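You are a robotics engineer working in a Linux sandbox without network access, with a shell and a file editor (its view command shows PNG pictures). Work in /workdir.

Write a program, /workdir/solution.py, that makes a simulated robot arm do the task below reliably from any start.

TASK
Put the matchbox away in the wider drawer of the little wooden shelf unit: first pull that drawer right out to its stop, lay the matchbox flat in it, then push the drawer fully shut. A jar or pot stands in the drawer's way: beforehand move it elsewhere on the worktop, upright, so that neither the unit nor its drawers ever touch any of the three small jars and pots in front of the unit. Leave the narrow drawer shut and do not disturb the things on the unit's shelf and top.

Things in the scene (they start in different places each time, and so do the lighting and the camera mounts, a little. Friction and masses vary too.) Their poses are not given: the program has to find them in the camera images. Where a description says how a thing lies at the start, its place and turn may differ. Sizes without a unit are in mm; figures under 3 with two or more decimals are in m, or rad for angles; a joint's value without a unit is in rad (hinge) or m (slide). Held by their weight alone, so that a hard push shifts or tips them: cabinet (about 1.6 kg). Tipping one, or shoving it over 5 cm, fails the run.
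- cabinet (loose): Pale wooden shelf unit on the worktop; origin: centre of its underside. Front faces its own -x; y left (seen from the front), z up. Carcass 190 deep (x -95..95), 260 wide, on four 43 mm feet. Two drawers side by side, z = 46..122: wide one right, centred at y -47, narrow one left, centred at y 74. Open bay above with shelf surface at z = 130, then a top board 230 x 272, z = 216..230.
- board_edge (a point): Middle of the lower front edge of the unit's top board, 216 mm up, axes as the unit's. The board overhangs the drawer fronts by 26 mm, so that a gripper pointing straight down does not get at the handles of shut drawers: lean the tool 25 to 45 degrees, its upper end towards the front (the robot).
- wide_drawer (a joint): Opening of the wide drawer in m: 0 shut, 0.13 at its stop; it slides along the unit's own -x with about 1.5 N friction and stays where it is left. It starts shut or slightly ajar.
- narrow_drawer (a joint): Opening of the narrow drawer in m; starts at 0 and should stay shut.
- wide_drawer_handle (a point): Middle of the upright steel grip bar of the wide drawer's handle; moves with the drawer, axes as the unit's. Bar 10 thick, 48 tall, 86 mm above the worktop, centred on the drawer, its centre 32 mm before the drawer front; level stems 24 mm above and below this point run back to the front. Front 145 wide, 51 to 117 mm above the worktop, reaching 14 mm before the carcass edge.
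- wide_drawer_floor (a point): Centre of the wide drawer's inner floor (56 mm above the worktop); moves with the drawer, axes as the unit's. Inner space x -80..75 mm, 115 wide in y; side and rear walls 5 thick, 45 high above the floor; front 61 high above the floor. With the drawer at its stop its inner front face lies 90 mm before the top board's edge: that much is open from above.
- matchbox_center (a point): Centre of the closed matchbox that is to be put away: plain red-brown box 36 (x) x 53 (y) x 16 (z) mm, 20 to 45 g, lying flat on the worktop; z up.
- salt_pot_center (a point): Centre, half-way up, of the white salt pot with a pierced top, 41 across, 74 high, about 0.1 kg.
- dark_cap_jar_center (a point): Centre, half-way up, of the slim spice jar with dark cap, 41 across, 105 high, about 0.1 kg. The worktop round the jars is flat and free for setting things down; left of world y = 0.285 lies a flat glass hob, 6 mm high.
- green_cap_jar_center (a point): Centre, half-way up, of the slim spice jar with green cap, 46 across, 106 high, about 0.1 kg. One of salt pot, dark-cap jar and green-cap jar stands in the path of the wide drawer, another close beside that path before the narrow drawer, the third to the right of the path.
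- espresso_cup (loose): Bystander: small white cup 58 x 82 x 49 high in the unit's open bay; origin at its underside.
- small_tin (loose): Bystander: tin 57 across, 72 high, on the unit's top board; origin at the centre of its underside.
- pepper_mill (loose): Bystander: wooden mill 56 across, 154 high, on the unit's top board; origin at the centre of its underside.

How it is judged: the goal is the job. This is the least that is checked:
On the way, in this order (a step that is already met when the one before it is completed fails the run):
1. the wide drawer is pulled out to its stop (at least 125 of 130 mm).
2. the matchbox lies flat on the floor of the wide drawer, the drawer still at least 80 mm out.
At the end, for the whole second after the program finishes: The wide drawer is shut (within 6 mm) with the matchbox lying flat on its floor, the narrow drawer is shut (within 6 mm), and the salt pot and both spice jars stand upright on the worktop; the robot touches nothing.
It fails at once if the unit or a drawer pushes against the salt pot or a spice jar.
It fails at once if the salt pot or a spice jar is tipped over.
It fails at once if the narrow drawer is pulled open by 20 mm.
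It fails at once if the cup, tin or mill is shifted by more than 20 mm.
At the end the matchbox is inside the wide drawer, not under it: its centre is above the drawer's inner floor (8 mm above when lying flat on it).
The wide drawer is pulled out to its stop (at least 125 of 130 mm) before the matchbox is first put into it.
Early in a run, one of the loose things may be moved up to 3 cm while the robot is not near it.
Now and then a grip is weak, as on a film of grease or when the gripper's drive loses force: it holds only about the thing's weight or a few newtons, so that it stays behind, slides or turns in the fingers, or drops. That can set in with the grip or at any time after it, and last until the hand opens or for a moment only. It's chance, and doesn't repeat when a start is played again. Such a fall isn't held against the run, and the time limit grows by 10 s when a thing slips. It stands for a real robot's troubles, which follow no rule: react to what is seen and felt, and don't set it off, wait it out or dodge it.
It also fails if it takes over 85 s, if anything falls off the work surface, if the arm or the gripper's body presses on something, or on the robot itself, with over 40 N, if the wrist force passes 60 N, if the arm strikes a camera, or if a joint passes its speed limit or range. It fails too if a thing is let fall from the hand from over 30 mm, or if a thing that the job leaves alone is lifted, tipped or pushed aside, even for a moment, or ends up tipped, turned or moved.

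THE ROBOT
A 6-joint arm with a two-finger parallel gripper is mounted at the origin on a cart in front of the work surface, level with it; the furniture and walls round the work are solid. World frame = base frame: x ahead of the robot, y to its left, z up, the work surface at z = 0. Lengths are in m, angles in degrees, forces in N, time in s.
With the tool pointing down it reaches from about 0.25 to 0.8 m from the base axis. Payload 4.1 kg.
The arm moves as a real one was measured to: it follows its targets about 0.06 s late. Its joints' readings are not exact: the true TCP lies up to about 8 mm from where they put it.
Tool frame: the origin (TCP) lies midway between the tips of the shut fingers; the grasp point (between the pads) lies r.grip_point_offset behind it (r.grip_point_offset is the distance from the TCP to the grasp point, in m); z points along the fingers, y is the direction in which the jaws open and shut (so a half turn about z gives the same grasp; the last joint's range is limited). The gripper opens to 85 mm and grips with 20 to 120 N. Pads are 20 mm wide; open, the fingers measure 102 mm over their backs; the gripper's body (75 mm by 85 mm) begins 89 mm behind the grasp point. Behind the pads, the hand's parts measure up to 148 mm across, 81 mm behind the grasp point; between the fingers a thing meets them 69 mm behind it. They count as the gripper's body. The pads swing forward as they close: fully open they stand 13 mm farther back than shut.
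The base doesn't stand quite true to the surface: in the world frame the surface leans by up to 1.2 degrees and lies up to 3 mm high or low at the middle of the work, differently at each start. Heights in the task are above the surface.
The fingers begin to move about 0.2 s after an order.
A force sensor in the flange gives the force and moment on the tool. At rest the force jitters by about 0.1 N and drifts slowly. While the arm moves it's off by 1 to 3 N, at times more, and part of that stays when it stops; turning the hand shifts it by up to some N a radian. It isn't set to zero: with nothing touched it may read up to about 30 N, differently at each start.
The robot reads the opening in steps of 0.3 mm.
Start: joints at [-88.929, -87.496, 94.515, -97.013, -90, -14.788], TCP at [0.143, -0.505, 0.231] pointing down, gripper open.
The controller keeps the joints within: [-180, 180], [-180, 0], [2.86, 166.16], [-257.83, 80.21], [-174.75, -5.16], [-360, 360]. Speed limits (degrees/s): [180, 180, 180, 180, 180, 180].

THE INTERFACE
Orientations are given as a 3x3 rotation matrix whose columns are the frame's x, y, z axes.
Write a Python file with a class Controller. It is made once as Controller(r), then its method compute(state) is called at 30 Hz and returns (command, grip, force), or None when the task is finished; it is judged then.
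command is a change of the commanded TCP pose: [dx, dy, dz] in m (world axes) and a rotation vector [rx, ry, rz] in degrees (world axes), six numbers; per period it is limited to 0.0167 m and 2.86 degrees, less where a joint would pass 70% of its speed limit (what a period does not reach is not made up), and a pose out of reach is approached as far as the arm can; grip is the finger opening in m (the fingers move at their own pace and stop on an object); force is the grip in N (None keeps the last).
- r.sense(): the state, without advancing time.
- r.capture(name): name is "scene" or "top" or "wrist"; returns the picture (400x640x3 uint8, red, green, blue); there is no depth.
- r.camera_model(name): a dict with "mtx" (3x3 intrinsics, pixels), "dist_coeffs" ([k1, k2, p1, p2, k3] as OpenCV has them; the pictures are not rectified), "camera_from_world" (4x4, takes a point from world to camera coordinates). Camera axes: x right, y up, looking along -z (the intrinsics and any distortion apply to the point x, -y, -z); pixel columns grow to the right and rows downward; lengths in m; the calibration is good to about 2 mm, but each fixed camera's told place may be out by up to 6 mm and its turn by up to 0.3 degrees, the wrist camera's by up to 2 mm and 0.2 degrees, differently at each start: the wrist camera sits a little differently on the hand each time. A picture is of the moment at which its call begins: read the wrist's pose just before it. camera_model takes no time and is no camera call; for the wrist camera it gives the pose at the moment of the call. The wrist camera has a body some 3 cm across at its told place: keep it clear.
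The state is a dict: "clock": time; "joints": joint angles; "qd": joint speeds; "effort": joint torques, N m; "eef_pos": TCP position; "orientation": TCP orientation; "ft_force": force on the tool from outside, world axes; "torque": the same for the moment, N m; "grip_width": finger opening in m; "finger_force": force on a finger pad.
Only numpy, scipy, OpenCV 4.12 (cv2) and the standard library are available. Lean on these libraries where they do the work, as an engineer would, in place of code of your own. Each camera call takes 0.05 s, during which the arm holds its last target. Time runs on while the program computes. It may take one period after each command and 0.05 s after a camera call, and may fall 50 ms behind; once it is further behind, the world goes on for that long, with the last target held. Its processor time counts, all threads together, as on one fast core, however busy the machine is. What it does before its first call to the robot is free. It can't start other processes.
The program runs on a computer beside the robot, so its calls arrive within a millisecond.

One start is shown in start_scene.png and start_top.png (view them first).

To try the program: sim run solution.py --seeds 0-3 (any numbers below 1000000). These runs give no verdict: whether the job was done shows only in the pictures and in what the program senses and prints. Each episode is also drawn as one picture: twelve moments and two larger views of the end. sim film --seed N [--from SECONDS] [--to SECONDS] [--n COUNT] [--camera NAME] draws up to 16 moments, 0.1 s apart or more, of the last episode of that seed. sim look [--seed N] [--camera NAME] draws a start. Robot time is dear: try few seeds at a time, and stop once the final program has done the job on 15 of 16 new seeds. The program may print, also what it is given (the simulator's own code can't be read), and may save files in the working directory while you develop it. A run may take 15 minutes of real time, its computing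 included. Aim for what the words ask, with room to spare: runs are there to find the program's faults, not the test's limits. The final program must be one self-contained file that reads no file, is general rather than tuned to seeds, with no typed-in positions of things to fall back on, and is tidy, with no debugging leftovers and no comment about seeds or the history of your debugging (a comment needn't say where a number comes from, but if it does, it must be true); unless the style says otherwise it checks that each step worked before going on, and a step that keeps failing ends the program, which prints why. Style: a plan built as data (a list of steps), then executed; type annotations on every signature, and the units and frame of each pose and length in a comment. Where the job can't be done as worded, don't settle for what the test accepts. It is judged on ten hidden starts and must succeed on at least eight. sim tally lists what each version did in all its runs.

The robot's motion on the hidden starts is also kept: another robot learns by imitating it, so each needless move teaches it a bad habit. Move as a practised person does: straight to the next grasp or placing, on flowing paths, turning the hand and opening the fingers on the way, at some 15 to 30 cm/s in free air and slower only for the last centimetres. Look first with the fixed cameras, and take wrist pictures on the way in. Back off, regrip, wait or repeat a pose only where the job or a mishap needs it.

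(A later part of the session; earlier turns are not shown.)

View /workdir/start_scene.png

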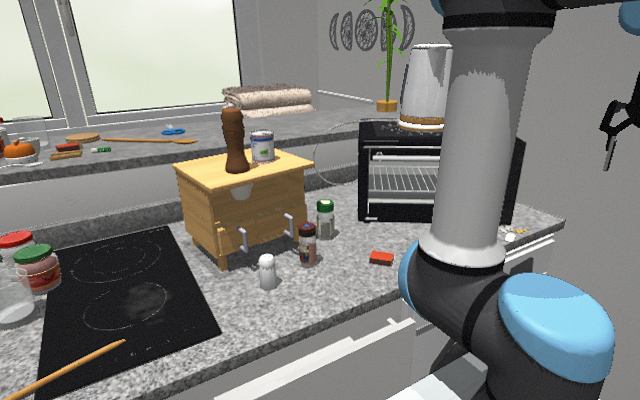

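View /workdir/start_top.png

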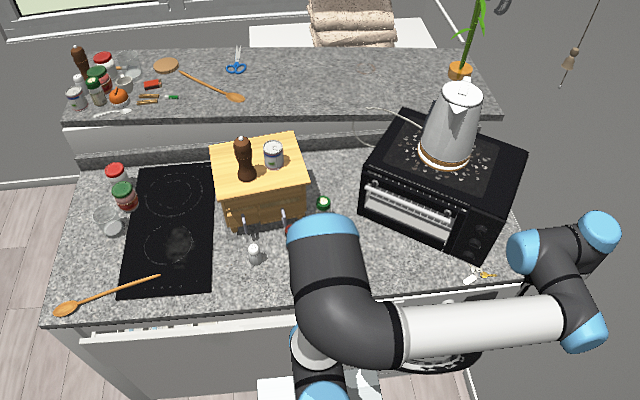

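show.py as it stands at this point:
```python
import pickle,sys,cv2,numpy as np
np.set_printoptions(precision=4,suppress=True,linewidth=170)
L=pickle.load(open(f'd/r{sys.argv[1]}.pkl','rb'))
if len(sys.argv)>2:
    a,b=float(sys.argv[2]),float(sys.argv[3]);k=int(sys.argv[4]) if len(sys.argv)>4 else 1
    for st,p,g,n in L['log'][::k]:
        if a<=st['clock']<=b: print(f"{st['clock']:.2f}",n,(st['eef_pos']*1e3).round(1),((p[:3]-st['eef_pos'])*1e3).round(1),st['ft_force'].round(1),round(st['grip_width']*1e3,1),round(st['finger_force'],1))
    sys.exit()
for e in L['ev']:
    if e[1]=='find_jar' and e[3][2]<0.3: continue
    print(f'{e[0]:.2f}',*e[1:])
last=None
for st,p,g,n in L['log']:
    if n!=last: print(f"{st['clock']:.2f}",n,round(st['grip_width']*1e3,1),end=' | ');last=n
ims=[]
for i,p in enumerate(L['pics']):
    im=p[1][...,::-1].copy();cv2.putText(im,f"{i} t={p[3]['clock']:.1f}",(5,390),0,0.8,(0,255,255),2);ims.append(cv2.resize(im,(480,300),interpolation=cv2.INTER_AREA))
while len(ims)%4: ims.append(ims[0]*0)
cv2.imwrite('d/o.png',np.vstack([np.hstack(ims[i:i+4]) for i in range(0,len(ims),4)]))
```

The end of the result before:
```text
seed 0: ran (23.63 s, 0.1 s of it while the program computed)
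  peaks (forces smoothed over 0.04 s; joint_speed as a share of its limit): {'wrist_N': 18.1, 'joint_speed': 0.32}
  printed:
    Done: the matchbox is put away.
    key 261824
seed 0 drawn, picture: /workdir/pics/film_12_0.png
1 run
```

```bash
cd /workdir; python3 show.py 261824
```

View /workdir/pics/film_12_0.png

View /workdir/d/o.png

```text
0.10 fit_unit 1 (array([ 0.7534,  0.0353,  0.0005, -0.9633,  0.1451,  0.5606,  0.0153]), 0.91) 0.075
0.10 find_jar 1 ('green-cap jar', array([ 0.5794, -0.1352, -0.0007]), 0.69) 0.013
0.10 find_jar 1 ('green-cap jar', array([ 0.582 , -0.1336, -0.0007]), 0.84) 0.012
0.10 find_jar 1 ('dark-cap jar', array([0.5619, 0.1194, 0.0018]), 0.59) 0.011
0.10 find_jar 1 ('dark-cap jar', array([0.5627, 0.1194, 0.0018]), 0.86) 0.009
0.10 find_jar 1 ('salt pot', array([ 0.5524, -0.0089,  0.0006]), 1.1) 0.016
0.10 find_box 1 None 0.014
0.15 find_box 1 (array([ 0.4765, -0.2496, -0.0016]), np.float64(150.4)) 0.015
1.93 find_box 2 (array([ 0.4776, -0.2491, -0.0016]), np.float64(150.4)) 0.028
2.65 fit_unit 3 (array([ 0.7526,  0.039 ,  0.0087, -0.8652,  0.1738,  0.5262,  0.0149]), 0.82) 0.046
2.65 find_jar 3 ('green-cap jar', array([ 0.5815, -0.1313,  0.0076]), 0.83) 0.007
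2.65 find_jar 3 ('dark-cap jar', array([0.5596, 0.1215, 0.01  ]), 0.71) 0.007
2.65 find_jar 3 ('salt pot', array([ 0.5529, -0.0076,  0.0088]), 1.31) 0.01
2.87 fit_unit 4 (array([ 0.7529,  0.0394,  0.0096, -0.7303,  0.1554,  0.5539,  0.0155]), 0.89) 0.033
2.87 find_jar 4 ('green-cap jar', array([ 0.5814, -0.131 ,  0.0084]), 0.83) 0.006
2.87 find_jar 4 ('dark-cap jar', array([0.5595, 0.1211, 0.0109]), 0.71) 0.006
2.87 find_jar 4 ('salt pot', array([ 0.5528, -0.0072,  0.0097]), 1.28) 0.007
4.37 parking_place 4 (array([ 0.455 , -0.0901,  0.0092]), array([-0.2962, -0.1333,  0.    ])) 0.02
4.85 find_jar 5 ('salt pot', array([ 0.5537, -0.0057,  0.0246]), 1.43) 0.01
4.85 find_jar 5 ('salt pot', array([ 0.554 , -0.0059,  0.0176]), 1.31) 0.008
4.85 find_jar 5 ('salt pot', array([ 0.5543, -0.006 ,  0.0106]), 1.17) 0.007
4.85 find_jar 5 ('salt pot', array([ 0.5545, -0.0061,  0.0036]), 1.0) 0.007
4.85 jar_is_held 5 True 0.04
5.30 find_jar 6 ('salt pot', array([ 0.5199, -0.034 ,  0.0314]), 1.53) 0.01
5.30 find_jar 6 ('salt pot', array([ 0.5201, -0.0342,  0.0244]), 1.41) 0.006
5.30 find_jar 6 ('salt pot', array([ 0.5202, -0.0343,  0.0174]), 1.26) 0.005
5.30 find_jar 6 ('salt pot', array([ 0.5203, -0.0342,  0.0104]), 1.1) 0.006
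5.30 jar_is_held 6 True 0.033
6.20 halt 6 [ 0.4632 -0.0903  0.0333 -0.7303 25.    ] 0.001
7.25 find_jar 7 ('salt pot', array([ 0.455 , -0.0885,  0.0092]), 1.49) 0.01
8.10 fit_unit 8 (array([ 0.7533,  0.0394,  0.0091, -0.5303,  0.1574,  0.5074,  0.016 ]), 0.87) 0.044
8.10 find_jar 8 ('green-cap jar', array([ 0.5813, -0.1314,  0.008 ]), 0.82) 0.005
8.10 find_jar 8 ('dark-cap jar', array([0.5595, 0.1208, 0.0103]), 0.71) 0.005
8.10 find_jar 8 ('salt pot', array([ 0.5094, -0.1417,  0.0081]), 0.81) 0.009
8.38 fit_unit 9 (array([ 0.7537,  0.0395,  0.009 , -0.5085,  0.0497,  0.5295,  0.0161]), 0.89) 0.043
8.38 find_jar 9 ('green-cap jar', array([ 0.5819, -0.1315,  0.0076]), 0.83) 0.006
8.38 find_jar 9 ('dark-cap jar', array([0.5603, 0.121 , 0.0099]), 0.75) 0.006
12.25 fit_unit 11 (array([ 0.7377,  0.0345,  0.0049, -1.439 ,  0.2484,  0.7374,  0.1294]), 0.82) 0.102
12.25 find_jar 11 ('green-cap jar', array([ 0.5821, -0.1331,  0.0034]), 0.79) 0.014
12.25 find_jar 11 ('dark-cap jar', array([0.5598, 0.1207, 0.0068]), 0.62) 0.011
12.25 find_jar 11 ('dark-cap jar', array([0.5618, 0.1197, 0.0067]), 0.86) 0.01
12.25 find_jar 11 ('salt pot', array([ 0.4547, -0.0882,  0.0045]), 0.92) 0.018
12.30 find_jar 11 ('salt pot', array([ 0.4573, -0.0965,  0.0044]), 0.66) 0.018
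12.30 find_box 11 None 0.017
12.30 find_box 11 (array([ 0.4794, -0.2663,  0.0021]), np.float64(152.0)) 0.017
12.35 fit_unit 12 (array([ 0.7382,  0.0377,  0.0083, -1.2297,  0.2181,  0.7708,  0.1298]), 0.79) 0.054
13.60 find_box 13 (array([ 0.48  , -0.2661,  0.0021]), np.float64(152.2)) 0.003
13.60 fit_box 13 (array([ 0.4794, -0.2655,  0.0035]), 151.0) 0.014
13.92 find_box 14 (array([ 0.48  , -0.2653,  0.0035]), np.float64(152.2)) 0.003
13.92 fit_box 14 (array([ 0.4794, -0.2654,  0.0042]), 150.9) 0.026
16.87 fit_unit 15 (array([ 0.738 ,  0.0376,  0.0096, -1.1986,  0.0806,  0.8115,  0.1296]), 0.52) 0.027
16.87 fit_unit 15 (array([ 0.738 ,  0.0375,  0.0098, -1.2571, -0.018 ,  0.8379,  0.1294]), 0.56) 0.058
17.97 halt 15 [ 0.5605 -0.0063  0.0691 -1.2297 17.    ] 0.001
18.75 find_box 16 (array([ 0.5605, -0.0062,  0.0644]), np.float64(-1.2)) 0.003
21.45 halt 16 [ 0.6216 -0.0079  0.0882 -1.2297 35.    ] 0.001
22.33 fit_unit 17 (array([ 0.7394,  0.0381,  0.009 , -1.0106,  0.1288,  0.7629, -0.0005]), 0.95) 0.036
0.00 grasp_jar 85.5 | 4.37 park_jar 33.4 | 7.20 grasp_handle 68.9 | 9.38 pull_drawer 7.8 | 12.15 grasp_box 36.0 | 15.12 lay_box 35.2 | 18.70 shut_drawer 49.2 | 22.28 None 36.0 |
```

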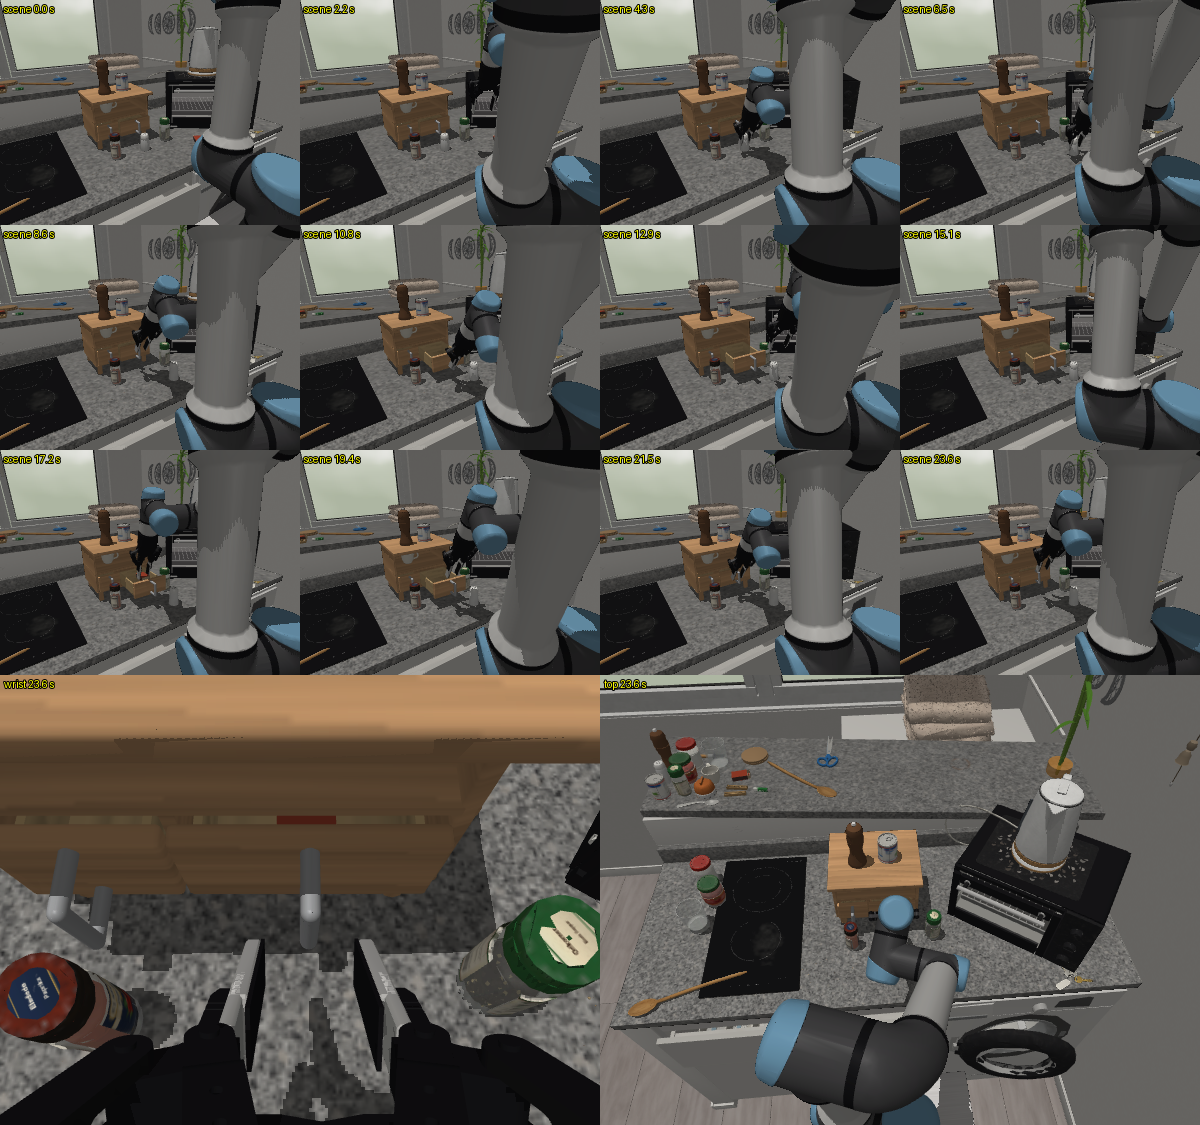

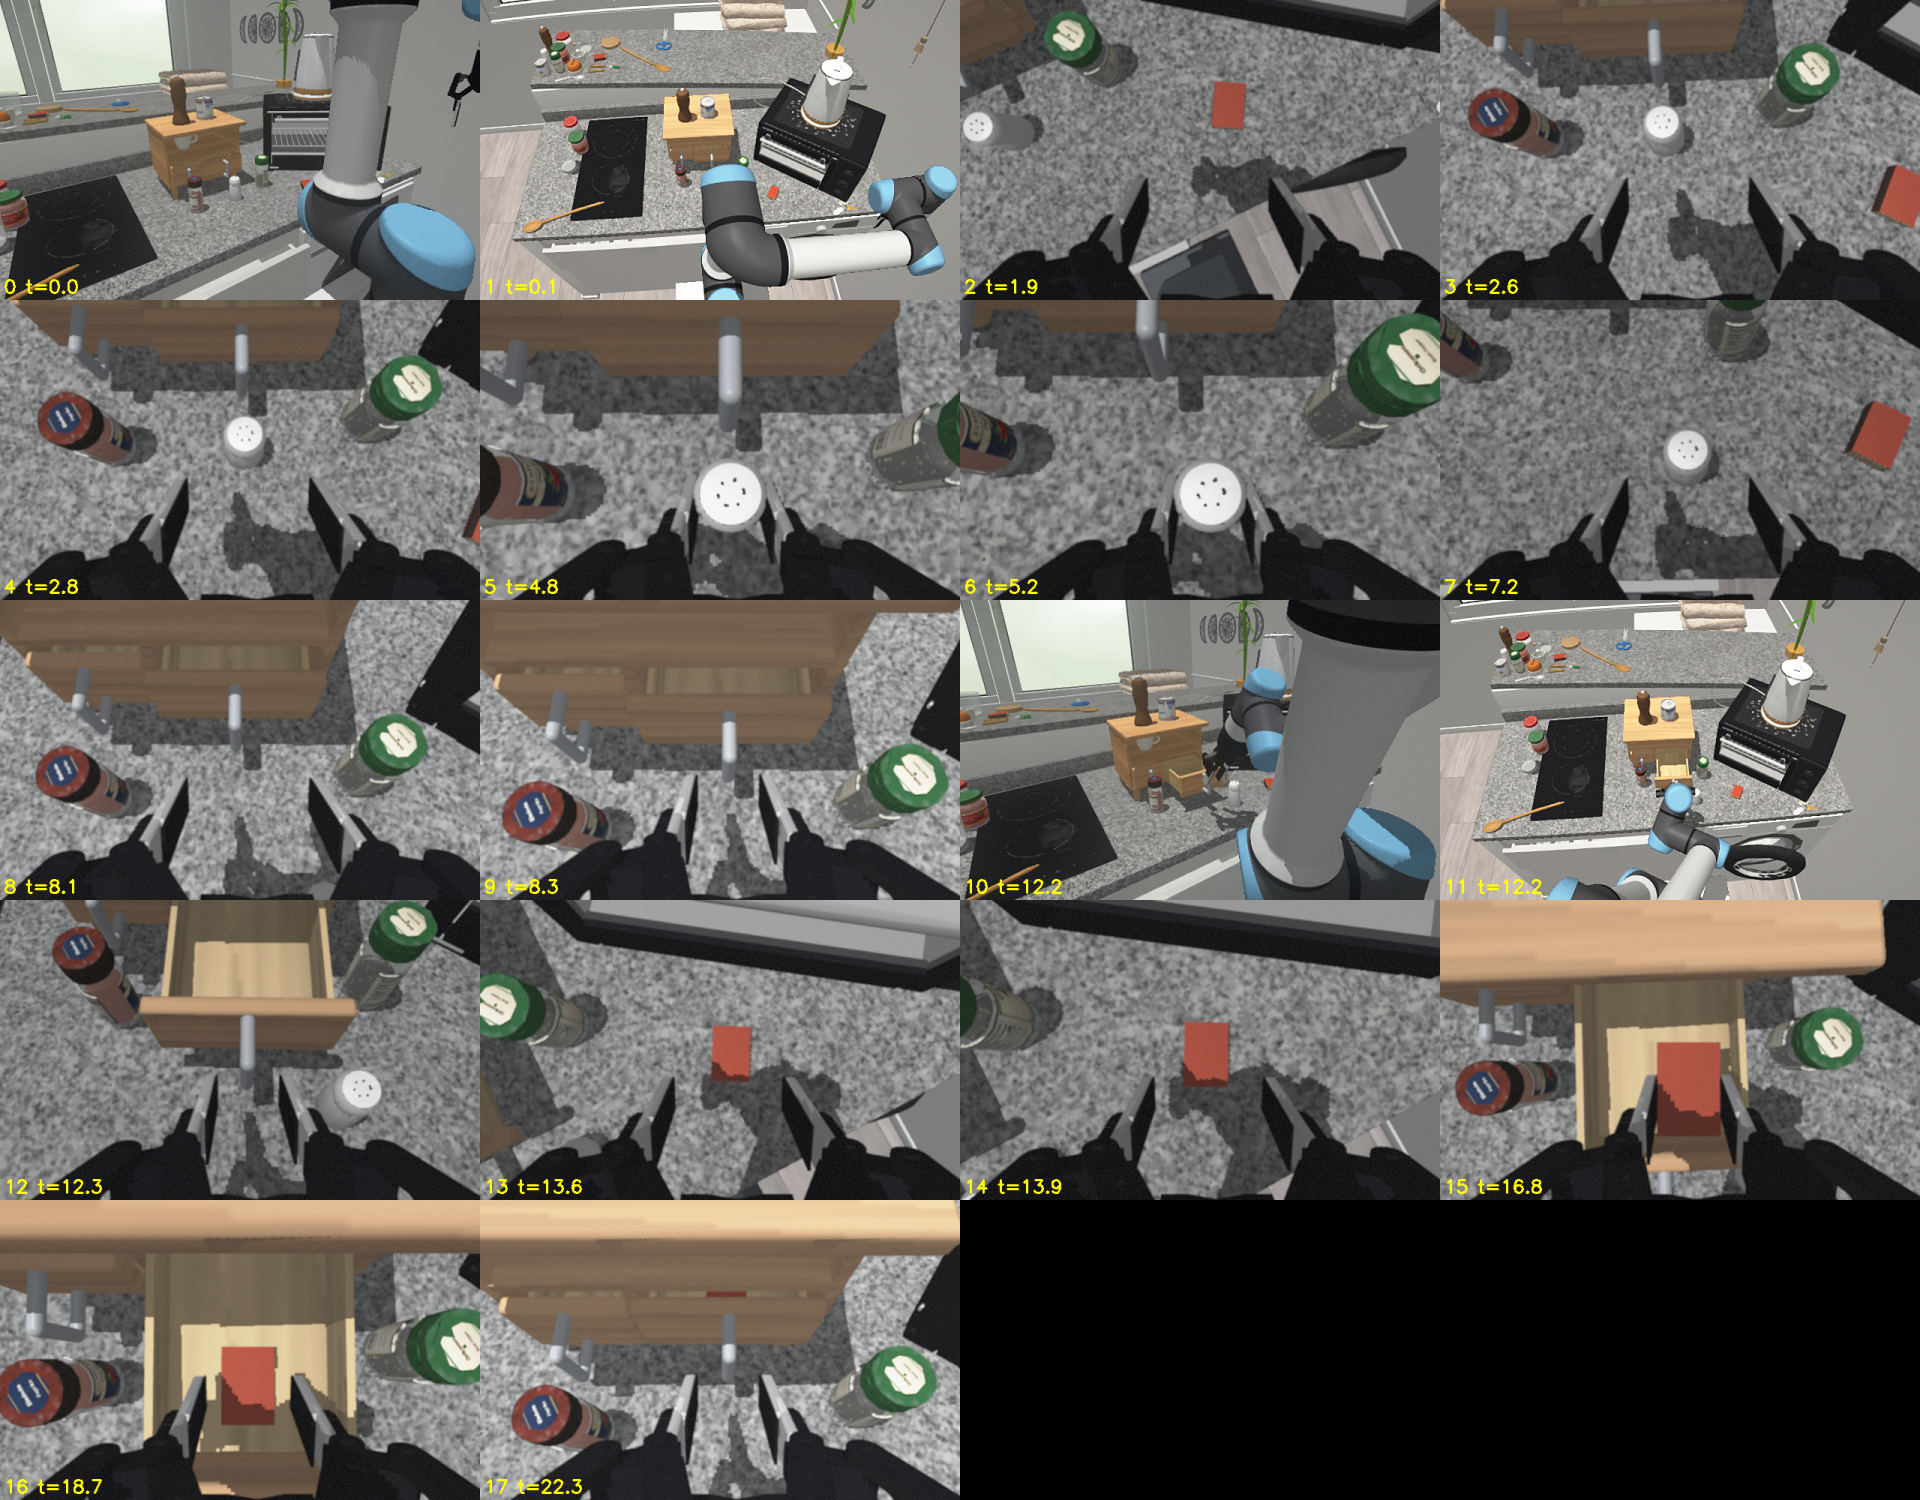

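```bash
cd /workdir; python3 show.py 261824 8.7 12.0;echo; python3 show.py 261824 3.7 6.7 2; echo; python3 show.py 261824 14.3 15.4 2; echo;python3 show.py 261824 17.3 18.3; echo; python3 show.py 261824 19.6 21.7
```

```text
8.72 grasp_handle [588.1  -6.8 106.6] [ 4.8 -0.1 -6.9] [ -0.5   4.1 -14.2] 36.0 0.0
8.75 grasp_handle [589.8  -6.9 104.1] [ 4.8 -0.  -6.9] [ -0.3   5.  -14.9] 36.0 0.0
8.78 grasp_handle [591.6  -6.9 101.5] [ 4.8 -0.  -6.9] [ -0.2   4.4 -14.3] 36.0 0.0
8.82 grasp_handle [593.3  -6.9  99. ] [ 4.8 -0.  -6.9] [ -1.6   5.3 -15.2] 36.0 0.0
8.85 grasp_handle [595.1  -6.9  96.5] [ 4.7 -0.  -6.7] [ -1.4   4.9 -14.9] 36.0 0.0
8.88 grasp_handle [596.8  -6.9  93.9] [ 4.5 -0.  -6.4] [ -1.1   4.8 -15.3] 36.0 0.0
8.92 grasp_handle [598.5  -6.9  91.5] [ 4.2 -0.  -6. ] [ -1.2   4.2 -14.2] 36.0 0.0
8.95 grasp_handle [600.1  -7.   89.1] [ 3.8 -0.  -5.4] [ -2.3   3.5 -15. ] 36.0 0.0
8.98 grasp_handle [601.6  -7.   86.9] [ 3.3 -0.  -4.7] [ -1.1   4.2 -14.2] 36.0 0.0
9.02 grasp_handle [603.  -7.  85.] [ 2.8 -0.  -3.8] [ -1.6   4.3 -15.2] 36.0 0.0
9.05 grasp_handle [604.1  -7.   83.3] [ 2.2 -0.  -2.9] [ -1.5   4.  -15.5] 36.0 0.0
9.08 grasp_handle [605.   -7.   81.9] [ 1.6 -0.  -2. ] [ -1.6   4.1 -14.8] 36.0 0.0
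9.12 grasp_handle [605.7  -7.   80.8] [ 1.1 -0.  -1.3] [ -1.    4.1 -14.9] 36.0 0.0
9.15 grasp_handle [606.2  -7.   80.1] [ 0.7 -0.  -0.7] [ -0.5   4.9 -14.9] 32.4 0.0
9.18 grasp_handle [606.6  -7.   79.7] [ 0.4 -0.  -0.4] [ -0.7   4.5 -14.3] 27.5 0.0
9.22 grasp_handle [606.8  -7.   79.4] [ 0.2 -0.  -0.1] [ -1.    4.2 -14.5] 22.5 0.0
9.25 grasp_handle [606.9  -7.   79.3] [ 0.1 -0.   0.1] [ -1.    4.4 -14.2] 17.6 0.0
9.28 grasp_handle [607.   -7.   79.2] [ 0.  -0.   0.1] [ -1.    4.5 -13.9] 12.7 0.0
9.32 grasp_handle [607.   -7.2  79.3] [0.  0.2 0. ] [ -1.4   4.1 -10.7] 8.0 29.9
9.35 grasp_handle [607.   -7.2  79.4] [-0.   0.2 -0. ] [ -1.3   3.1 -13.6] 7.8 32.0
9.38 pull_drawer [607.   -7.2  79.4] [-0.1  0.2 -0. ] [ -0.9   3.5 -14. ] 7.8 31.9
9.42 pull_drawer [607.   -7.2  79.4] [-0.4  0.2 -0. ] [ -0.4   3.4 -14.4] 7.8 31.8
9.45 pull_drawer [607.   -7.2  79.4] [-0.9  0.2 -0.1] [  0.7   3.3 -14.9] 7.8 31.7
9.48 pull_drawer [606.8  -7.2  79.4] [-1.7  0.3 -0.1] [  1.4   2.9 -15.2] 7.8 31.7
9.52 pull_drawer [606.4  -7.2  79.4] [-2.7  0.3 -0.1] [  1.3   2.6 -15.6] 7.8 31.7
9.55 pull_drawer [605.7  -7.2  79.3] [-3.9  0.2  0. ] [  1.2   2.7 -15.9] 7.8 31.7
9.58 pull_drawer [604.6  -7.2  79.3] [-5.5  0.3  0. ] [  1.4   2.9 -15.7] 7.8 31.6
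9.62 pull_drawer [603.   -7.2  79.3] [-7.1  0.3  0. ] [  2.6   2.6 -16.2] 7.8 31.6
9.65 pull_drawer [600.8  -7.2  79.3] [-8.6  0.3  0. ] [  2.1   1.8 -16.1] 7.8 31.6
9.68 pull_drawer [598.1  -7.1  79.3] [-9.9  0.3  0.1] [  2.6   2.5 -16.7] 7.8 31.6
9.72 pull_drawer [594.8  -7.1  79.3] [-10.9   0.3   0.1] [  1.8   2.9 -17.4] 7.8 31.6
9.75 pull_drawer [591.   -7.   79.2] [-11.6   0.3   0.1] [  1.7   2.3 -17. ] 7.8 31.6
9.78 pull_drawer [586.9  -7.   79.2] [-12.1   0.3   0.1] [  1.7   2.8 -17.2] 7.8 31.5
9.82 pull_drawer [582.5  -6.9  79.2] [-12.4   0.2   0.2] [  2.3   3.7 -17.3] 7.8 31.5
9.85 pull_drawer [578.   -6.9  79.2] [-12.4   0.2   0.2] [  1.7   3.4 -17. ] 7.8 31.5
9.88 pull_drawer [573.4  -6.8  79.2] [-12.4   0.2   0.2] [  0.9   2.7 -17.9] 7.8 31.5
9.92 pull_drawer [568.8  -6.8  79.1] [-12.4   0.2   0.2] [  1.7   3.6 -17.8] 7.8 31.5
9.95 pull_drawer [564.1  -6.7  79.1] [-12.4   0.2   0.3] [  1.3   3.5 -18.8] 7.8 31.4
9.98 pull_drawer [559.5  -6.6  79.1] [-12.4   0.2   0.3] [  1.    4.  -19.3] 7.8 31.4
10.02 pull_drawer [554.9  -6.6  79.1] [-12.3   0.1   0.3] [  0.7   4.4 -19.6] 7.8 31.4
10.05 pull_drawer [550.3  -6.5  79. ] [-12.3   0.1   0.4] [  1.5   5.2 -19.1] 7.8 31.4
10.08 pull_drawer [545.6  -6.5  79. ] [-12.3   0.1   0.4] [  1.6   5.  -19.1] 7.8 31.3
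10.12 pull_drawer [541.   -6.4  79. ] [-12.3   0.1   0.4] [  2.8   4.2 -20.9] 7.8 31.3
10.15 pull_drawer [536.4  -6.4  78.9] [-12.2   0.1   0.5] [  1.9   4.8 -20.1] 7.8 31.3
10.18 pull_drawer [531.8  -6.3  78.9] [-11.9   0.1   0.5] [  1.2   4.7 -20.3] 7.8 31.3
10.22 pull_drawer [527.2  -6.2  78.9] [-11.5   0.    0.5] [  0.9   4.  -20.8] 7.8 31.3
10.25 pull_drawer [522.7  -6.2  78.9] [-10.8   0.    0.5] [  0.4   4.4 -20.5] 7.8 31.2
10.28 pull_drawer [518.4  -6.1  78.9] [-10.    0.    0.6] [  1.    4.1 -20.9] 7.8 31.2
10.32 pull_drawer [514.3  -6.1  78.8] [-8.9 -0.   0.6] [  0.7   3.8 -20.8] 7.8 31.2
10.35 pull_drawer [510.6  -6.   78.8] [-7.6 -0.   0.6] [  0.4   3.6 -21.3] 7.8 31.2
10.38 pull_drawer [507.3  -6.   78.8] [-6.3 -0.1  0.6] [  0.2   4.6 -21.8] 7.8 31.2
10.42 pull_drawer [504.5  -6.   78.8] [-5.1 -0.1  0.6] [  0.5   4.5 -21. ] 7.8 31.2
10.45 pull_drawer [502.1  -5.9  78.8] [-4.  -0.1  0.6] [  0.4   5.4 -22. ] 7.8 31.2
10.48 pull_drawer [500.2  -5.9  78.8] [-3.2 -0.1  0.6] [  0.7   5.1 -21.5] 7.8 31.2
10.52 pull_drawer [498.7  -5.9  78.8] [-2.5 -0.1  0.6] [  0.4   4.7 -21.9] 7.8 31.2
10.55 pull_drawer [497.5  -5.9  78.8] [-2.1 -0.1  0.7] [  0.6   4.7 -21.3] 7.8 31.2
10.58 pull_drawer [496.4  -5.9  78.8] [-1.9 -0.1  0.7] [  0.9   4.6 -21.4] 7.8 31.2
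10.62 pull_drawer [495.5  -5.9  78.8] [-1.8 -0.1  0.7] [  1.1   4.6 -21.4] 7.8 31.2
10.65 pull_drawer [494.7  -5.9  78.8] [-1.8 -0.1  0.7] [  1.6   4.3 -21.3] 7.8 31.2
10.68 pull_drawer [493.9  -5.8  78.8] [-1.8 -0.1  0.7] [  1.7   4.6 -21.3] 7.8 31.2
10.72 pull_drawer [493.   -5.8  78.8] [-1.8 -0.1  0.7] [  1.    4.5 -20.4] 7.8 31.2
10.75 pull_drawer [492.3  -5.8  78.8] [-1.9 -0.2  0.6] [  1.7   4.8 -22.4] 7.8 31.0
10.78 pull_drawer [491.4  -5.8  78.8] [-1.8 -0.2  0.7] [  2.1   5.2 -22.2] 7.8 31.0
10.82 pull_drawer [490.6  -5.8  78.8] [-1.8 -0.2  0.7] [  2.6   4.9 -22.3] 7.8 31.0
10.85 pull_drawer [489.8  -5.7  78.7] [-1.8 -0.2  0.7] [  2.5   5.5 -22.4] 7.8 31.0
10.88 pull_drawer [489.   -5.7  78.7] [-1.8 -0.2  0.7] [  2.6   5.5 -22.2] 7.8 31.0
10.92 pull_drawer [488.2  -5.7  78.7] [-1.8 -0.2  0.7] [  3.2   5.4 -23.2] 7.8 31.0
10.95 pull_drawer [487.3  -5.7  78.7] [-1.8 -0.2  0.7] [  3.2   5.2 -23.5] 7.8 31.0
10.98 pull_drawer [486.5  -5.7  78.7] [-1.8 -0.2  0.7] [  3.3   5.  -23.4] 7.8 31.0
11.02 pull_drawer [485.7  -5.7  78.7] [-1.8 -0.2  0.7] [  3.1   4.9 -23.3] 7.8 31.0
11.05 pull_drawer [484.9  -5.7  78.7] [-1.8 -0.2  0.7] [  3.2   5.1 -23.1] 7.8 31.0
11.08 pull_drawer [484.   -5.7  78.7] [-1.8 -0.2  0.7] [  2.4   4.6 -23.8] 7.8 31.0
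11.12 pull_drawer [483.2  -5.7  78.7] [-1.7 -0.2  0.7] [  1.8   4.3 -23.6] 7.8 31.0
11.15 pull_drawer [482.4  -5.7  78.7] [-1.6 -0.2  0.7] [  2.    4.8 -23.5] 7.8 31.0
11.18 pull_drawer [481.6  -5.7  78.7] [-1.5 -0.2  0.7] [  2.2   4.9 -23.8] 7.8 31.0
11.22 pull_drawer [480.8  -5.7  78.7] [-1.3 -0.2  0.7] [  1.6   5.  -24.1] 7.8 31.0
11.25 pull_drawer [480.1  -5.7  78.7] [-1.1 -0.2  0.7] [  1.8   4.7 -23.2] 7.8 31.0
11.28 pull_drawer [479.5  -5.7  78.7] [-0.8 -0.2  0.7] [  1.6   4.6 -23.4] 7.8 31.0
11.32 pull_drawer [479.   -5.7  78.8] [-0.6 -0.2  0.7] [  2.    4.7 -23.2] 7.8 31.0
11.35 pull_drawer [478.6  -5.7  78.8] [-0.3 -0.2  0.7] [  1.6   5.4 -23.2] 7.8 31.0
11.38 pull_drawer [478.2  -5.6  78.8] [-0.1 -0.2  0.7] [  1.8   5.3 -22.8] 7.8 31.0
11.42 pull_drawer [478.   -5.6  78.8] [ 0.1 -0.2  0.7] [  2.2   4.9 -23.2] 7.8 31.0
11.45 pull_drawer [477.9  -5.6  78.8] [ 0.3 -0.2  0.7] [  2.3   5.2 -23.2] 7.8 31.0
11.48 pull_drawer [477.8  -5.6  78.8] [ 0.3 -0.2  0.7] [  2.4   5.3 -23.3] 7.8 31.0
11.52 pull_drawer [477.7  -5.6  78.8] [ 0.4 -0.2  0.7] [  2.5   5.3 -23.1] 7.8 31.0
11.55 pull_drawer [477.7  -5.6  78.8] [ 0.4 -0.2  0.7] [  2.8   5.5 -23. ] 7.8 31.0
11.58 pull_drawer [477.7  -5.6  78.8] [ 0.4 -0.2  0.7] [  2.7   5.3 -23.1] 7.8 31.0
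11.62 pull_drawer [477.8  -5.7  78.8] [ 0.4 -0.2  0.6] [ -0.9   4.4 -15.2] 11.4 0.0
11.65 pull_drawer [478.   -5.8  79.2] [ 0.1 -0.1  0.3] [ -0.6   4.5 -14.4] 16.3 0.0
11.68 pull_drawer [478.1  -5.8  79.4] [-0.2 -0.   0.5] [ -0.5   4.5 -14.9] 21.2 0.0
11.72 pull_drawer [478.   -5.8  79.4] [-0.6 -0.   1. ] [ -0.4   4.5 -15.3] 26.4 0.0
11.75 pull_drawer [477.9  -5.9  79.6] [-1.2  0.   1.8] [ -0.4   4.  -15.4] 31.3 0.0
11.78 pull_drawer [477.6  -5.8  80. ] [-2.  0.  3.] [  0.4   4.3 -15.6] 35.2 0.0
11.82 pull_drawer [477.   -5.8  80.7] [-2.9  0.   4.4] [ -0.2   4.4 -16. ] 36.0 0.0
11.85 pull_drawer [476.2  -5.8  81.9] [-4.   0.   6.1] [ -0.3   3.9 -15.9] 36.0 0.0
11.88 pull_drawer [475.   -5.8  83.5] [-5.2  0.   7.9] [  0.2   3.7 -15.9] 36.0 0.0
11.92 pull_drawer [473.3  -5.8  85.8] [-6.3  0.   9.5] [  0.9   4.8 -15.6] 36.0 0.0
11.95 pull_drawer [471.2  -5.8  88.8] [-7.3  0.  10.9] [  1.1   4.  -16.4] 36.0 0.0
11.98 pull_drawer [468.7  -5.7  92.3] [-8.  0. 12.] [ -0.2   3.8 -15.7] 36.0 0.0

3.70 grasp_jar [551.2  -7.1  55.2] [ 3.3 -0.  -7.2] [ -1.4   4.4 -14. ] 68.9 0.0
3.77 grasp_jar [553.7  -7.2  49.9] [ 3.1 -0.  -6.7] [ -1.3   3.8 -13.6] 68.9 0.0
3.83 grasp_jar [556.   -7.2  44.9] [ 2.7 -0.  -5.7] [ -1.3   4.2 -13.7] 68.9 0.0
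3.90 grasp_jar [557.9  -7.2  40.6] [ 2. -0. -4.] [ -1.1   4.3 -14.8] 68.9 0.0
3.97 grasp_jar [559.4  -7.2  37.4] [ 1.2 -0.  -2.1] [ -1.7   4.6 -14.8] 68.9 0.0
4.03 grasp_jar [560.2  -7.2  35.5] [ 0.5 -0.  -0.8] [ -1.7   5.3 -14. ] 68.9 0.0
4.10 grasp_jar [560.6  -7.3  34.8] [ 0.2 -0.  -0.1] [ -1.4   4.8 -14.4] 60.6 0.0
4.17 grasp_jar [560.7  -7.3  34.6] [ 0.  -0.   0.1] [ -1.4   4.9 -14.2] 50.5 0.0
4.23 grasp_jar [560.8  -7.3  34.6] [ 0. -0.  0.] [ -1.    4.8 -14.1] 40.7 0.0
4.30 grasp_jar [561.2  -7.3  35.2] [-0.4  0.1 -0.5] [-3.1  5.1 -8.7] 33.4 41.2
4.37 park_jar [561.2  -7.3  35.2] [-0.4  0.1 -0.4] [-2.1  5.  -9.8] 33.4 41.1
4.43 park_jar [561.2  -7.3  35.2] [-0.4  0.1  0.1] [ -1.1   5.1 -11.2] 33.4 40.9
4.50 park_jar [560.9  -7.3  35.3] [-0.1  0.   1.6] [ -1.    4.5 -15.2] 33.4 40.5
4.57 park_jar [560.6  -7.2  36.1] [ 0.2 -0.   3.9] [ -1.2   4.5 -16.1] 33.4 40.4
4.63 park_jar [560.6  -7.2  38.6] [ 0.2 -0.   5.9] [ -1.7   4.8 -16.2] 33.4 40.4
4.70 park_jar [560.6  -7.2  42.6] [ 0.1 -0.1  6.6] [ -1.5   4.5 -15.2] 33.4 40.4
4.77 park_jar [560.6  -7.3  47.2] [-0.8 -0.8  5.8] [ -1.7   4.1 -15.7] 33.4 40.4
4.88 park_jar [559.9  -8.1  53.1] [-2.6 -2.1  2.3] [ -0.7   4.9 -15.9] 33.4 40.4
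4.95 park_jar [558.1  -9.4  54.5] [-5.5 -4.9  1.8] [ -0.5   5.5 -16.2] 33.4 40.4
5.02 park_jar [554.3 -12.7  56. ] [-8.7 -7.5  0.6] [ -0.2   5.3 -15.4] 33.4 40.4
5.08 park_jar [548.1 -17.9  56.5] [-10.9  -9.3   0.1] [ -0.7   5.6 -15.9] 33.4 40.4
5.15 park_jar [540.2 -24.6  56.4] [-12.  -10.3   0. ] [ -2.6   4.6 -15.6] 33.4 40.4
5.22 park_jar [531.4 -32.1  56.4] [-12.2 -10.4   0.1] [ -0.1   4.1 -14.8] 33.4 40.4
5.33 park_jar [519.3 -42.4  56.2] [-9.1 -7.8  0.1] [ -0.2   6.8 -16.5] 33.4 40.4
5.40 park_jar [513.2 -47.6  56.4] [-12.1 -10.2  -0.1] [ -0.9   5.3 -16.6] 33.4 40.4
5.47 park_jar [504.3 -55.   56.2] [-12.5 -10.7   0.1] [ -1.6   5.4 -15.2] 33.4 40.4
5.53 park_jar [495.1 -62.8  56.1] [-12.3 -10.6  -0.2] [ -1.    4.5 -15.4] 33.4 40.4
5.60 park_jar [485.9 -70.6  56. ] [-11.2  -9.6  -1.1] [ -1.6   5.3 -14.7] 33.4 40.4
5.67 park_jar [477.5 -77.8  55.2] [-9.  -7.6 -2.7] [ -0.1   4.3 -14.2] 33.4 40.4
5.73 park_jar [470.8 -83.7  53.4] [-5.8 -4.8 -4.5] [ -1.5   3.6 -13.3] 33.4 40.4
5.80 park_jar [466.2 -87.6  50.3] [-2.8 -2.3 -5.5] [ -2.    4.3 -15.2] 33.4 40.4
5.87 park_jar [463.9 -89.5  46.2] [-0.9 -0.7 -5.3] [ -1.    4.  -14.6] 33.4 40.4
5.93 park_jar [463.  -90.2  42.2] [-0.  -0.  -4.2] [ -1.    4.5 -15.4] 33.4 40.4
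6.00 park_jar [462.8 -90.2  38.9] [ 0.2  0.  -3. ] [ -0.7   5.4 -15.4] 33.4 40.4
6.07 park_jar [462.9 -90.2  36.5] [ 0.1  0.  -2.4] [ -1.    5.2 -15.2] 33.4 40.4
6.13 park_jar [462.8 -90.1  34.6] [ 0.1 -0.  -2.2] [ -1.7   4.3 -15.7] 33.4 40.4
6.20 park_jar [463.2 -90.3  33.3] [-0.  0.  0.] [-6.3  6.4  4.4] 33.4 42.4
6.27 park_jar [463.8 -90.4  33.5] [-0.6  0.2 -0.2] [  0.1   4.4 -10. ] 33.4 40.9
6.33 park_jar [463.5 -90.4  33.6] [-0.3  0.1 -0.3] [ -0.4   4.6 -12.7] 33.4 40.6
6.40 park_jar [463.5 -90.4  33.6] [-0.2  0.1 -0.3] [ -0.2   4.4 -12.2] 33.4 40.7
6.47 park_jar [463.2 -90.3  33.3] [-0.1  0.   0.1] [ -1.5   4.9 -13.9] 42.0 0.0
6.53 park_jar [463.1 -90.3  33.3] [-0.5  0.   1.1] [ -1.4   4.6 -14.1] 51.8 0.0
6.60 park_jar [462.8 -90.3  34. ] [-1.4  0.   3.2] [ -1.2   4.4 -14.3] 61.9 0.0
6.67 park_jar [461.7 -90.2  36. ] [-2.9 -0.   6.7] [ -0.6   5.  -15.2] 68.9 0.0

14.32 grasp_box [ 472.4 -261.6   35. ] [ 2.2 -1.2 -7.5] [ -0.1   6.3 -13.1] 61.9 0.0
14.38 grasp_box [ 474.  -262.4   29.3] [ 1.9 -1.  -6.7] [ -0.    5.4 -13.1] 61.9 0.0
14.45 grasp_box [ 475.4 -263.1   24.2] [ 1.6 -0.9 -5.8] [ -0.2   6.4 -13.7] 61.9 0.0
14.52 grasp_box [ 476.6 -263.8   19.8] [ 1.4 -0.8 -4.8] [ -0.    6.6 -13.3] 61.9 0.0
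14.58 grasp_box [ 477.6 -264.3   16.1] [ 1.1 -0.6 -3.7] [  0.4   6.4 -14.5] 61.9 0.0
14.65 grasp_box [ 478.3 -264.7   13.3] [ 0.7 -0.4 -2.4] [  0.3   6.4 -14.3] 61.9 0.0
14.72 grasp_box [ 478.9 -265.1   11.3] [ 0.4 -0.3 -1.3] [ -0.3   6.5 -13.6] 61.9 0.0
14.78 grasp_box [ 479.2 -265.2   10.2] [ 0.2 -0.1 -0.5] [  0.2   6.6 -13.5] 61.9 0.0
14.85 grasp_box [ 479.3 -265.3    9.7] [ 0.1 -0.1 -0.1] [  0.1   6.1 -13.4] 61.9 0.0
14.92 grasp_box [ 479.3 -265.3    9.6] [ 0. -0.  0.] [  0.4   5.9 -13.5] 53.6 0.0
14.98 grasp_box [ 479.4 -265.3    9.6] [ 0. -0.  0.] [  0.1   6.2 -13.4] 43.5 0.0
15.05 grasp_box [ 479.6 -265.5   10. ] [-0.2  0.2 -0.3] [-0.   5.4 -9.9] 35.2 32.3
15.12 lay_box [ 479.6 -265.6   10. ] [-0.2  0.2 -0.2] [  0.    5.6 -10.1] 35.2 32.4
15.18 lay_box [ 479.6 -265.5   10. ] [-0.2  0.2  0.8] [  0.1   5.7 -11.5] 35.2 32.3
15.25 lay_box [ 479.3 -265.3   10.4] [ 0.  -0.   3.5] [  0.1   6.1 -14. ] 35.2 32.1
15.32 lay_box [ 479.2 -265.2   12.6] [ 0.1 -0.1  7.3] [ -0.1   6.1 -14.9] 35.2 32.1
15.38 lay_box [ 479.2 -265.2   17.3] [ 0.2 -0.2 11.4] [ -0.7   5.5 -15.3] 35.2 32.1

17.30 lay_box [560.5  -6.3 103. ] [ 0.1 -0.  -7.8] [ -2.2   5.  -13.8] 35.2 32.1
17.33 lay_box [560.5  -6.3 100.1] [ 0.1 -0.  -7.7] [ -1.4   4.3 -14.3] 35.2 32.1
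17.37 lay_box [560.5  -6.3  97.2] [ 0.  -0.  -7.6] [ -1.3   3.9 -14. ] 35.2 32.1
17.40 lay_box [560.5  -6.3  94.4] [ 0.  -0.  -7.4] [ -2.3   4.3 -14. ] 35.2 32.1
17.43 lay_box [560.5  -6.3  91.6] [ 0.  -0.  -7.1] [ -2.    4.1 -14.2] 35.2 32.1
17.47 lay_box [560.5  -6.3  88.8] [ 0.  -0.  -6.6] [ -1.6   3.6 -14.4] 35.2 32.1
17.50 lay_box [560.5  -6.3  86.2] [ 0.1 -0.  -6. ] [ -1.7   4.2 -14.5] 35.2 32.1
17.53 lay_box [560.5  -6.3  83.8] [ 0.1 -0.  -5.3] [ -1.8   4.7 -15.3] 35.2 32.1
17.57 lay_box [560.5  -6.3  81.6] [ 0.1 -0.  -4.6] [ -1.7   5.6 -15.6] 35.2 32.1
17.60 lay_box [560.5  -6.3  79.7] [ 0.1 -0.  -3.9] [ -2.1   4.9 -15.2] 35.2 32.1
17.63 lay_box [560.5  -6.3  78. ] [ 0.1 -0.  -3.3] [ -1.8   5.  -14.9] 35.2 32.1
17.67 lay_box [560.5  -6.3  76.6] [ 0.1 -0.  -2.9] [ -2.5   4.4 -13.8] 35.2 32.1
17.70 lay_box [560.5  -6.3  75.5] [ 0.  -0.  -2.6] [ -2.1   5.3 -13.8] 35.2 32.1
17.73 lay_box [560.5  -6.3  74.4] [ 0.1 -0.  -2.3] [ -2.2   5.2 -14. ] 35.2 32.1
17.77 lay_box [560.5  -6.3  73.4] [ 0.1 -0.  -2.2] [ -2.3   5.  -14. ] 35.2 32.1
17.80 lay_box [560.5  -6.3  72.6] [ 0.1 -0.  -2. ] [ -1.8   5.2 -13.3] 35.2 32.1
17.83 lay_box [560.5  -6.3  71.8] [ 0.1 -0.  -1.9] [ -1.8   5.3 -13.7] 35.2 32.1
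17.87 lay_box [560.5  -6.3  71. ] [ 0.  -0.  -1.7] [ -1.7   4.8 -14. ] 35.2 32.1
17.90 lay_box [560.5  -6.3  70.3] [ 0.  -0.  -1.5] [ -1.3   5.1 -14.4] 35.2 32.1
17.93 lay_box [560.5  -6.3  69.7] [ 0.  -0.  -1.2] [ -1.1   4.7 -13.3] 35.2 32.1
17.97 lay_box [560.5  -6.3  69.1] [-0.  0.  0.] [-2.9  4.5 -9.2] 35.2 32.5
18.00 lay_box [560.8  -6.3  69.1] [-0.3  0.   0.1] [-2.5  5.3 -5.9] 35.2 32.7
18.03 lay_box [560.8  -6.3  69.2] [-0.3  0.  -0. ] [ -0.3   4.6 -11. ] 35.2 32.2
18.07 lay_box [560.7  -6.3  69.2] [-0.2  0.  -0.1] [ -0.8   5.1 -11.8] 35.2 32.2
18.10 lay_box [560.6  -6.3  69.3] [-0.1  0.  -0.1] [ -0.7   4.6 -12.1] 35.2 32.2
18.13 lay_box [560.6  -6.3  69.3] [-0.1  0.  -0.1] [ -0.7   4.8 -12. ] 35.2 32.2
18.17 lay_box [560.6  -6.3  69.3] [-0.1  0.  -0.1] [ -0.6   5.  -12.2] 35.2 32.2
18.20 lay_box [560.6  -6.3  69.2] [-0.   0.  -0.1] [ -1.5   4.5 -13.2] 38.6 0.0
18.23 lay_box [560.5  -6.3  69.2] [-0.   0.   0.1] [ -1.6   4.3 -12.9] 43.5 0.0
18.27 lay_box [560.5  -6.3  69.2] [-0.   0.   0.5] [ -1.6   4.6 -13.1] 48.2 0.0
18.30 lay_box [560.5  -6.3  69.2] [ 0.  -0.   1.2] [ -1.    4.3 -13.1] 49.2 0.0

19.62 shut_drawer [470.7  -4.7 128.9] [ -0.3   0.1 -13.8] [ -1.3   4.7 -14.4] 36.0 0.0
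19.65 shut_drawer [470.2  -4.7 124. ] [  0.6   0.1 -13.6] [ -1.6   5.3 -13.8] 36.0 0.0
19.68 shut_drawer [470.2  -4.7 118.9] [  1.4   0.  -12.7] [ -1.4   4.5 -14.8] 36.0 0.0
19.72 shut_drawer [470.5  -4.6 114. ] [  2.   -0.  -11.4] [ -1.7   4.6 -15.2] 36.0 0.0
19.75 shut_drawer [471.1  -4.7 109.4] [ 2.6 -0.  -9.6] [ -1.7   4.5 -15.3] 36.0 0.0
19.78 shut_drawer [471.8  -4.7 105.3] [ 3.2 -0.1 -7.7] [ -0.9   4.2 -15.4] 36.0 0.0
19.82 shut_drawer [472.8  -4.7 101.9] [ 3.8 -0.1 -6. ] [ -1.7   3.9 -15.2] 36.0 0.0
19.85 shut_drawer [474.   -4.7  99.2] [ 4.2 -0.1 -4.6] [ -1.6   4.1 -15.7] 36.0 0.0
19.88 shut_drawer [475.3  -4.7  97.1] [ 4.6 -0.1 -3.4] [ -1.6   4.6 -15.5] 36.0 0.0
19.92 shut_drawer [476.9  -4.7  95.4] [ 4.9 -0.1 -2.5] [ -0.9   4.  -14.7] 36.0 0.0
19.95 shut_drawer [478.6  -4.8  94.3] [ 5.  -0.1 -1.9] [ -1.7   4.1 -14.9] 36.0 0.0
19.98 shut_drawer [480.3  -4.8  93.4] [ 5.1 -0.1 -1.6] [ -0.8   4.2 -14.4] 36.0 0.0
20.02 shut_drawer [482.2  -4.9  92.7] [ 5.3 -0.1 -1.5] [ -1.4   5.  -15.7] 36.0 0.0
20.05 shut_drawer [484.1  -4.9  92.1] [ 5.6 -0.1 -1.5] [ -1.3   4.7 -15. ] 36.0 0.0
20.08 shut_drawer [486.   -5.   91.5] [ 6.1 -0.1 -1.4] [ -1.4   5.4 -15.6] 36.0 0.0
20.12 shut_drawer [488.1  -5.   91. ] [ 6.7 -0.1 -1.3] [ -1.5   4.7 -15. ] 36.0 0.0
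20.15 shut_drawer [490.4  -5.   90.5] [ 7.5 -0.2 -1.1] [ -1.    4.1 -14.5] 36.0 0.0
20.18 shut_drawer [492.9  -5.1  90. ] [ 8.5 -0.2 -0.9] [ -2.7   4.3 -13. ] 36.0 0.7
20.22 shut_drawer [495.8  -5.2  89.6] [ 9.4 -0.2 -0.8] [ -4.2   4.1 -12.8] 36.0 1.0
20.25 shut_drawer [499.   -5.3  89.3] [10.4 -0.2 -0.6] [ -3.6   4.8 -13.2] 36.0 1.0
20.28 shut_drawer [502.6  -5.3  89.1] [11.1 -0.2 -0.5] [ -4.2   4.  -12.3] 36.0 1.0
20.32 shut_drawer [506.5  -5.4  88.9] [11.8 -0.2 -0.4] [ -2.8   4.8 -12.5] 36.0 1.0
20.35 shut_drawer [510.7  -5.5  88.8] [12.3 -0.2 -0.3] [ -4.    4.2 -13. ] 36.0 1.1
20.38 shut_drawer [515.1  -5.6  88.7] [12.6 -0.2 -0.2] [ -2.8   4.5 -12.8] 36.0 1.0
20.42 shut_drawer [519.6  -5.7  88.7] [12.7 -0.2 -0.2] [ -2.5   5.  -12.9] 36.0 1.0
20.45 shut_drawer [524.3  -5.8  88.7] [12.8 -0.2 -0.2] [ -3.6   5.4 -13.3] 36.0 1.0
20.48 shut_drawer [529.   -5.9  88.6] [12.8 -0.2 -0.2] [ -3.1   4.5 -12.7] 36.0 1.0
20.52 shut_drawer [533.7  -6.   88.6] [12.8 -0.2 -0.2] [ -4.    4.6 -12.3] 36.0 1.0
20.55 shut_drawer [538.4  -6.1  88.6] [12.8 -0.3 -0.2] [ -2.8   4.3 -13.1] 36.0 1.0
20.58 shut_drawer [543.1  -6.2  88.6] [12.8 -0.2 -0.2] [ -2.4   5.3 -12.5] 36.0 1.0
20.62 shut_drawer [547.8  -6.3  88.6] [12.8 -0.2 -0.2] [ -2.5   4.7 -13.2] 36.0 1.0
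20.65 shut_drawer [552.6  -6.4  88.5] [12.8 -0.3 -0.2] [ -2.6   4.4 -12.8] 36.0 1.0
20.68 shut_drawer [557.3  -6.5  88.5] [12.8 -0.3 -0.2] [ -2.8   4.5 -13.5] 36.0 1.0
20.72 shut_drawer [562.   -6.6  88.5] [12.8 -0.3 -0.2] [ -2.7   4.8 -12.9] 36.0 1.0
20.75 shut_drawer [566.7  -6.7  88.5] [12.8 -0.3 -0.2] [ -4.2   4.7 -12.7] 36.0 1.0
20.78 shut_drawer [571.4  -6.8  88.5] [12.8 -0.3 -0.2] [ -4.3   4.5 -12.8] 36.0 1.0
20.82 shut_drawer [576.1  -6.9  88.5] [12.7 -0.3 -0.2] [ -3.6   4.4 -12.5] 36.0 1.0
20.85 shut_drawer [580.8  -7.   88.4] [12.5 -0.3 -0.2] [ -2.9   4.7 -12. ] 36.0 1.0
20.88 shut_drawer [585.5  -7.1  88.4] [12.  -0.2 -0.2] [ -3.4   4.7 -13.1] 36.0 1.0
20.92 shut_drawer [590.1  -7.2  88.4] [11.4 -0.2 -0.2] [ -3.3   4.7 -13.7] 36.0 1.0
20.95 shut_drawer [594.5  -7.3  88.4] [10.5 -0.2 -0.2] [ -2.7   4.7 -12.5] 36.0 0.9
20.98 shut_drawer [598.6  -7.4  88.4] [ 9.4 -0.2 -0.2] [ -2.9   3.9 -12.6] 36.0 0.9
21.02 shut_drawer [602.4  -7.5  88.4] [ 8.1 -0.2 -0.2] [ -2.4   5.1 -13. ] 36.0 0.9
21.05 shut_drawer [605.7  -7.5  88.3] [ 6.8 -0.1 -0.2] [ -3.1   4.4 -13.2] 36.0 0.8
21.08 shut_drawer [608.6  -7.6  88.3] [ 5.5 -0.1 -0.1] [ -1.8   4.1 -13. ] 36.0 0.8
21.12 shut_drawer [611.   -7.7  88.3] [ 4.4 -0.1 -0.1] [ -2.1   4.9 -13.2] 36.0 0.8
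21.15 shut_drawer [612.9  -7.7  88.3] [ 3.5 -0.1 -0.1] [ -1.8   4.8 -12.8] 36.0 0.8
21.18 shut_drawer [614.4  -7.7  88.2] [ 2.9 -0.1 -0.1] [ -2.6   4.8 -12.8] 36.0 0.8
21.22 shut_drawer [615.7  -7.8  88.2] [ 2.5 -0.  -0.1] [ -1.6   4.6 -12.3] 36.0 0.8
21.25 shut_drawer [616.7  -7.8  88.3] [ 2.2 -0.  -0.2] [ -2.2   4.6 -12.6] 36.0 0.8
21.28 shut_drawer [617.6  -7.8  88.3] [ 2.2 -0.  -0.1] [ -2.7   5.9 -13.1] 36.0 0.8
21.32 shut_drawer [618.4  -7.8  88.3] [ 2.2 -0.  -0.1] [ -3.5   5.8 -13.4] 36.0 0.8
21.35 shut_drawer [619.2  -7.8  88.3] [ 2.1 -0.  -0.1] [ -2.8   4.5 -12.4] 36.0 0.8
21.38 shut_drawer [620.   -7.8  88.3] [ 2.1 -0.  -0.1] [ -2.7   4.8 -12.7] 36.0 0.8
21.42 shut_drawer [620.8  -7.9  88.3] [ 2.  -0.  -0.1] [ -2.1   5.3 -12.8] 36.0 0.8
21.45 shut_drawer [621.6  -7.9  88.2] [-0.1  0.   0.1] [-10.7   5.5 -10. ] 36.0 4.6
21.48 shut_drawer [622.2  -8.   88.3] [-1.   0.1  0.3] [ -4.9   4.7 -11.8] 36.0 2.4
21.52 shut_drawer [622.1  -8.   88.4] [-1.4  0.2  0.7] [ -1.9   4.6 -14.3] 36.0 0.5
21.55 shut_drawer [621.5  -7.9  88.4] [-1.7  0.1  1.6] [ -1.2   5.2 -15.7] 36.0 0.0
21.58 shut_drawer [621.   -7.9  88.7] [-2.5  0.1  2.6] [ -0.6   4.8 -15.9] 36.0 0.0
21.62 shut_drawer [620.3  -7.9  89.4] [-3.6  0.1  3.9] [ -0.5   4.6 -15.8] 36.0 0.0
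21.65 shut_drawer [619.2  -7.8  90.3] [-4.9  0.1  5.5] [ -0.3   5.3 -15.8] 36.0 0.0
21.68 shut_drawer [617.7  -7.8  91.8] [-6.4  0.1  7. ] [  0.1   4.7 -15.8] 36.0 0.0
```

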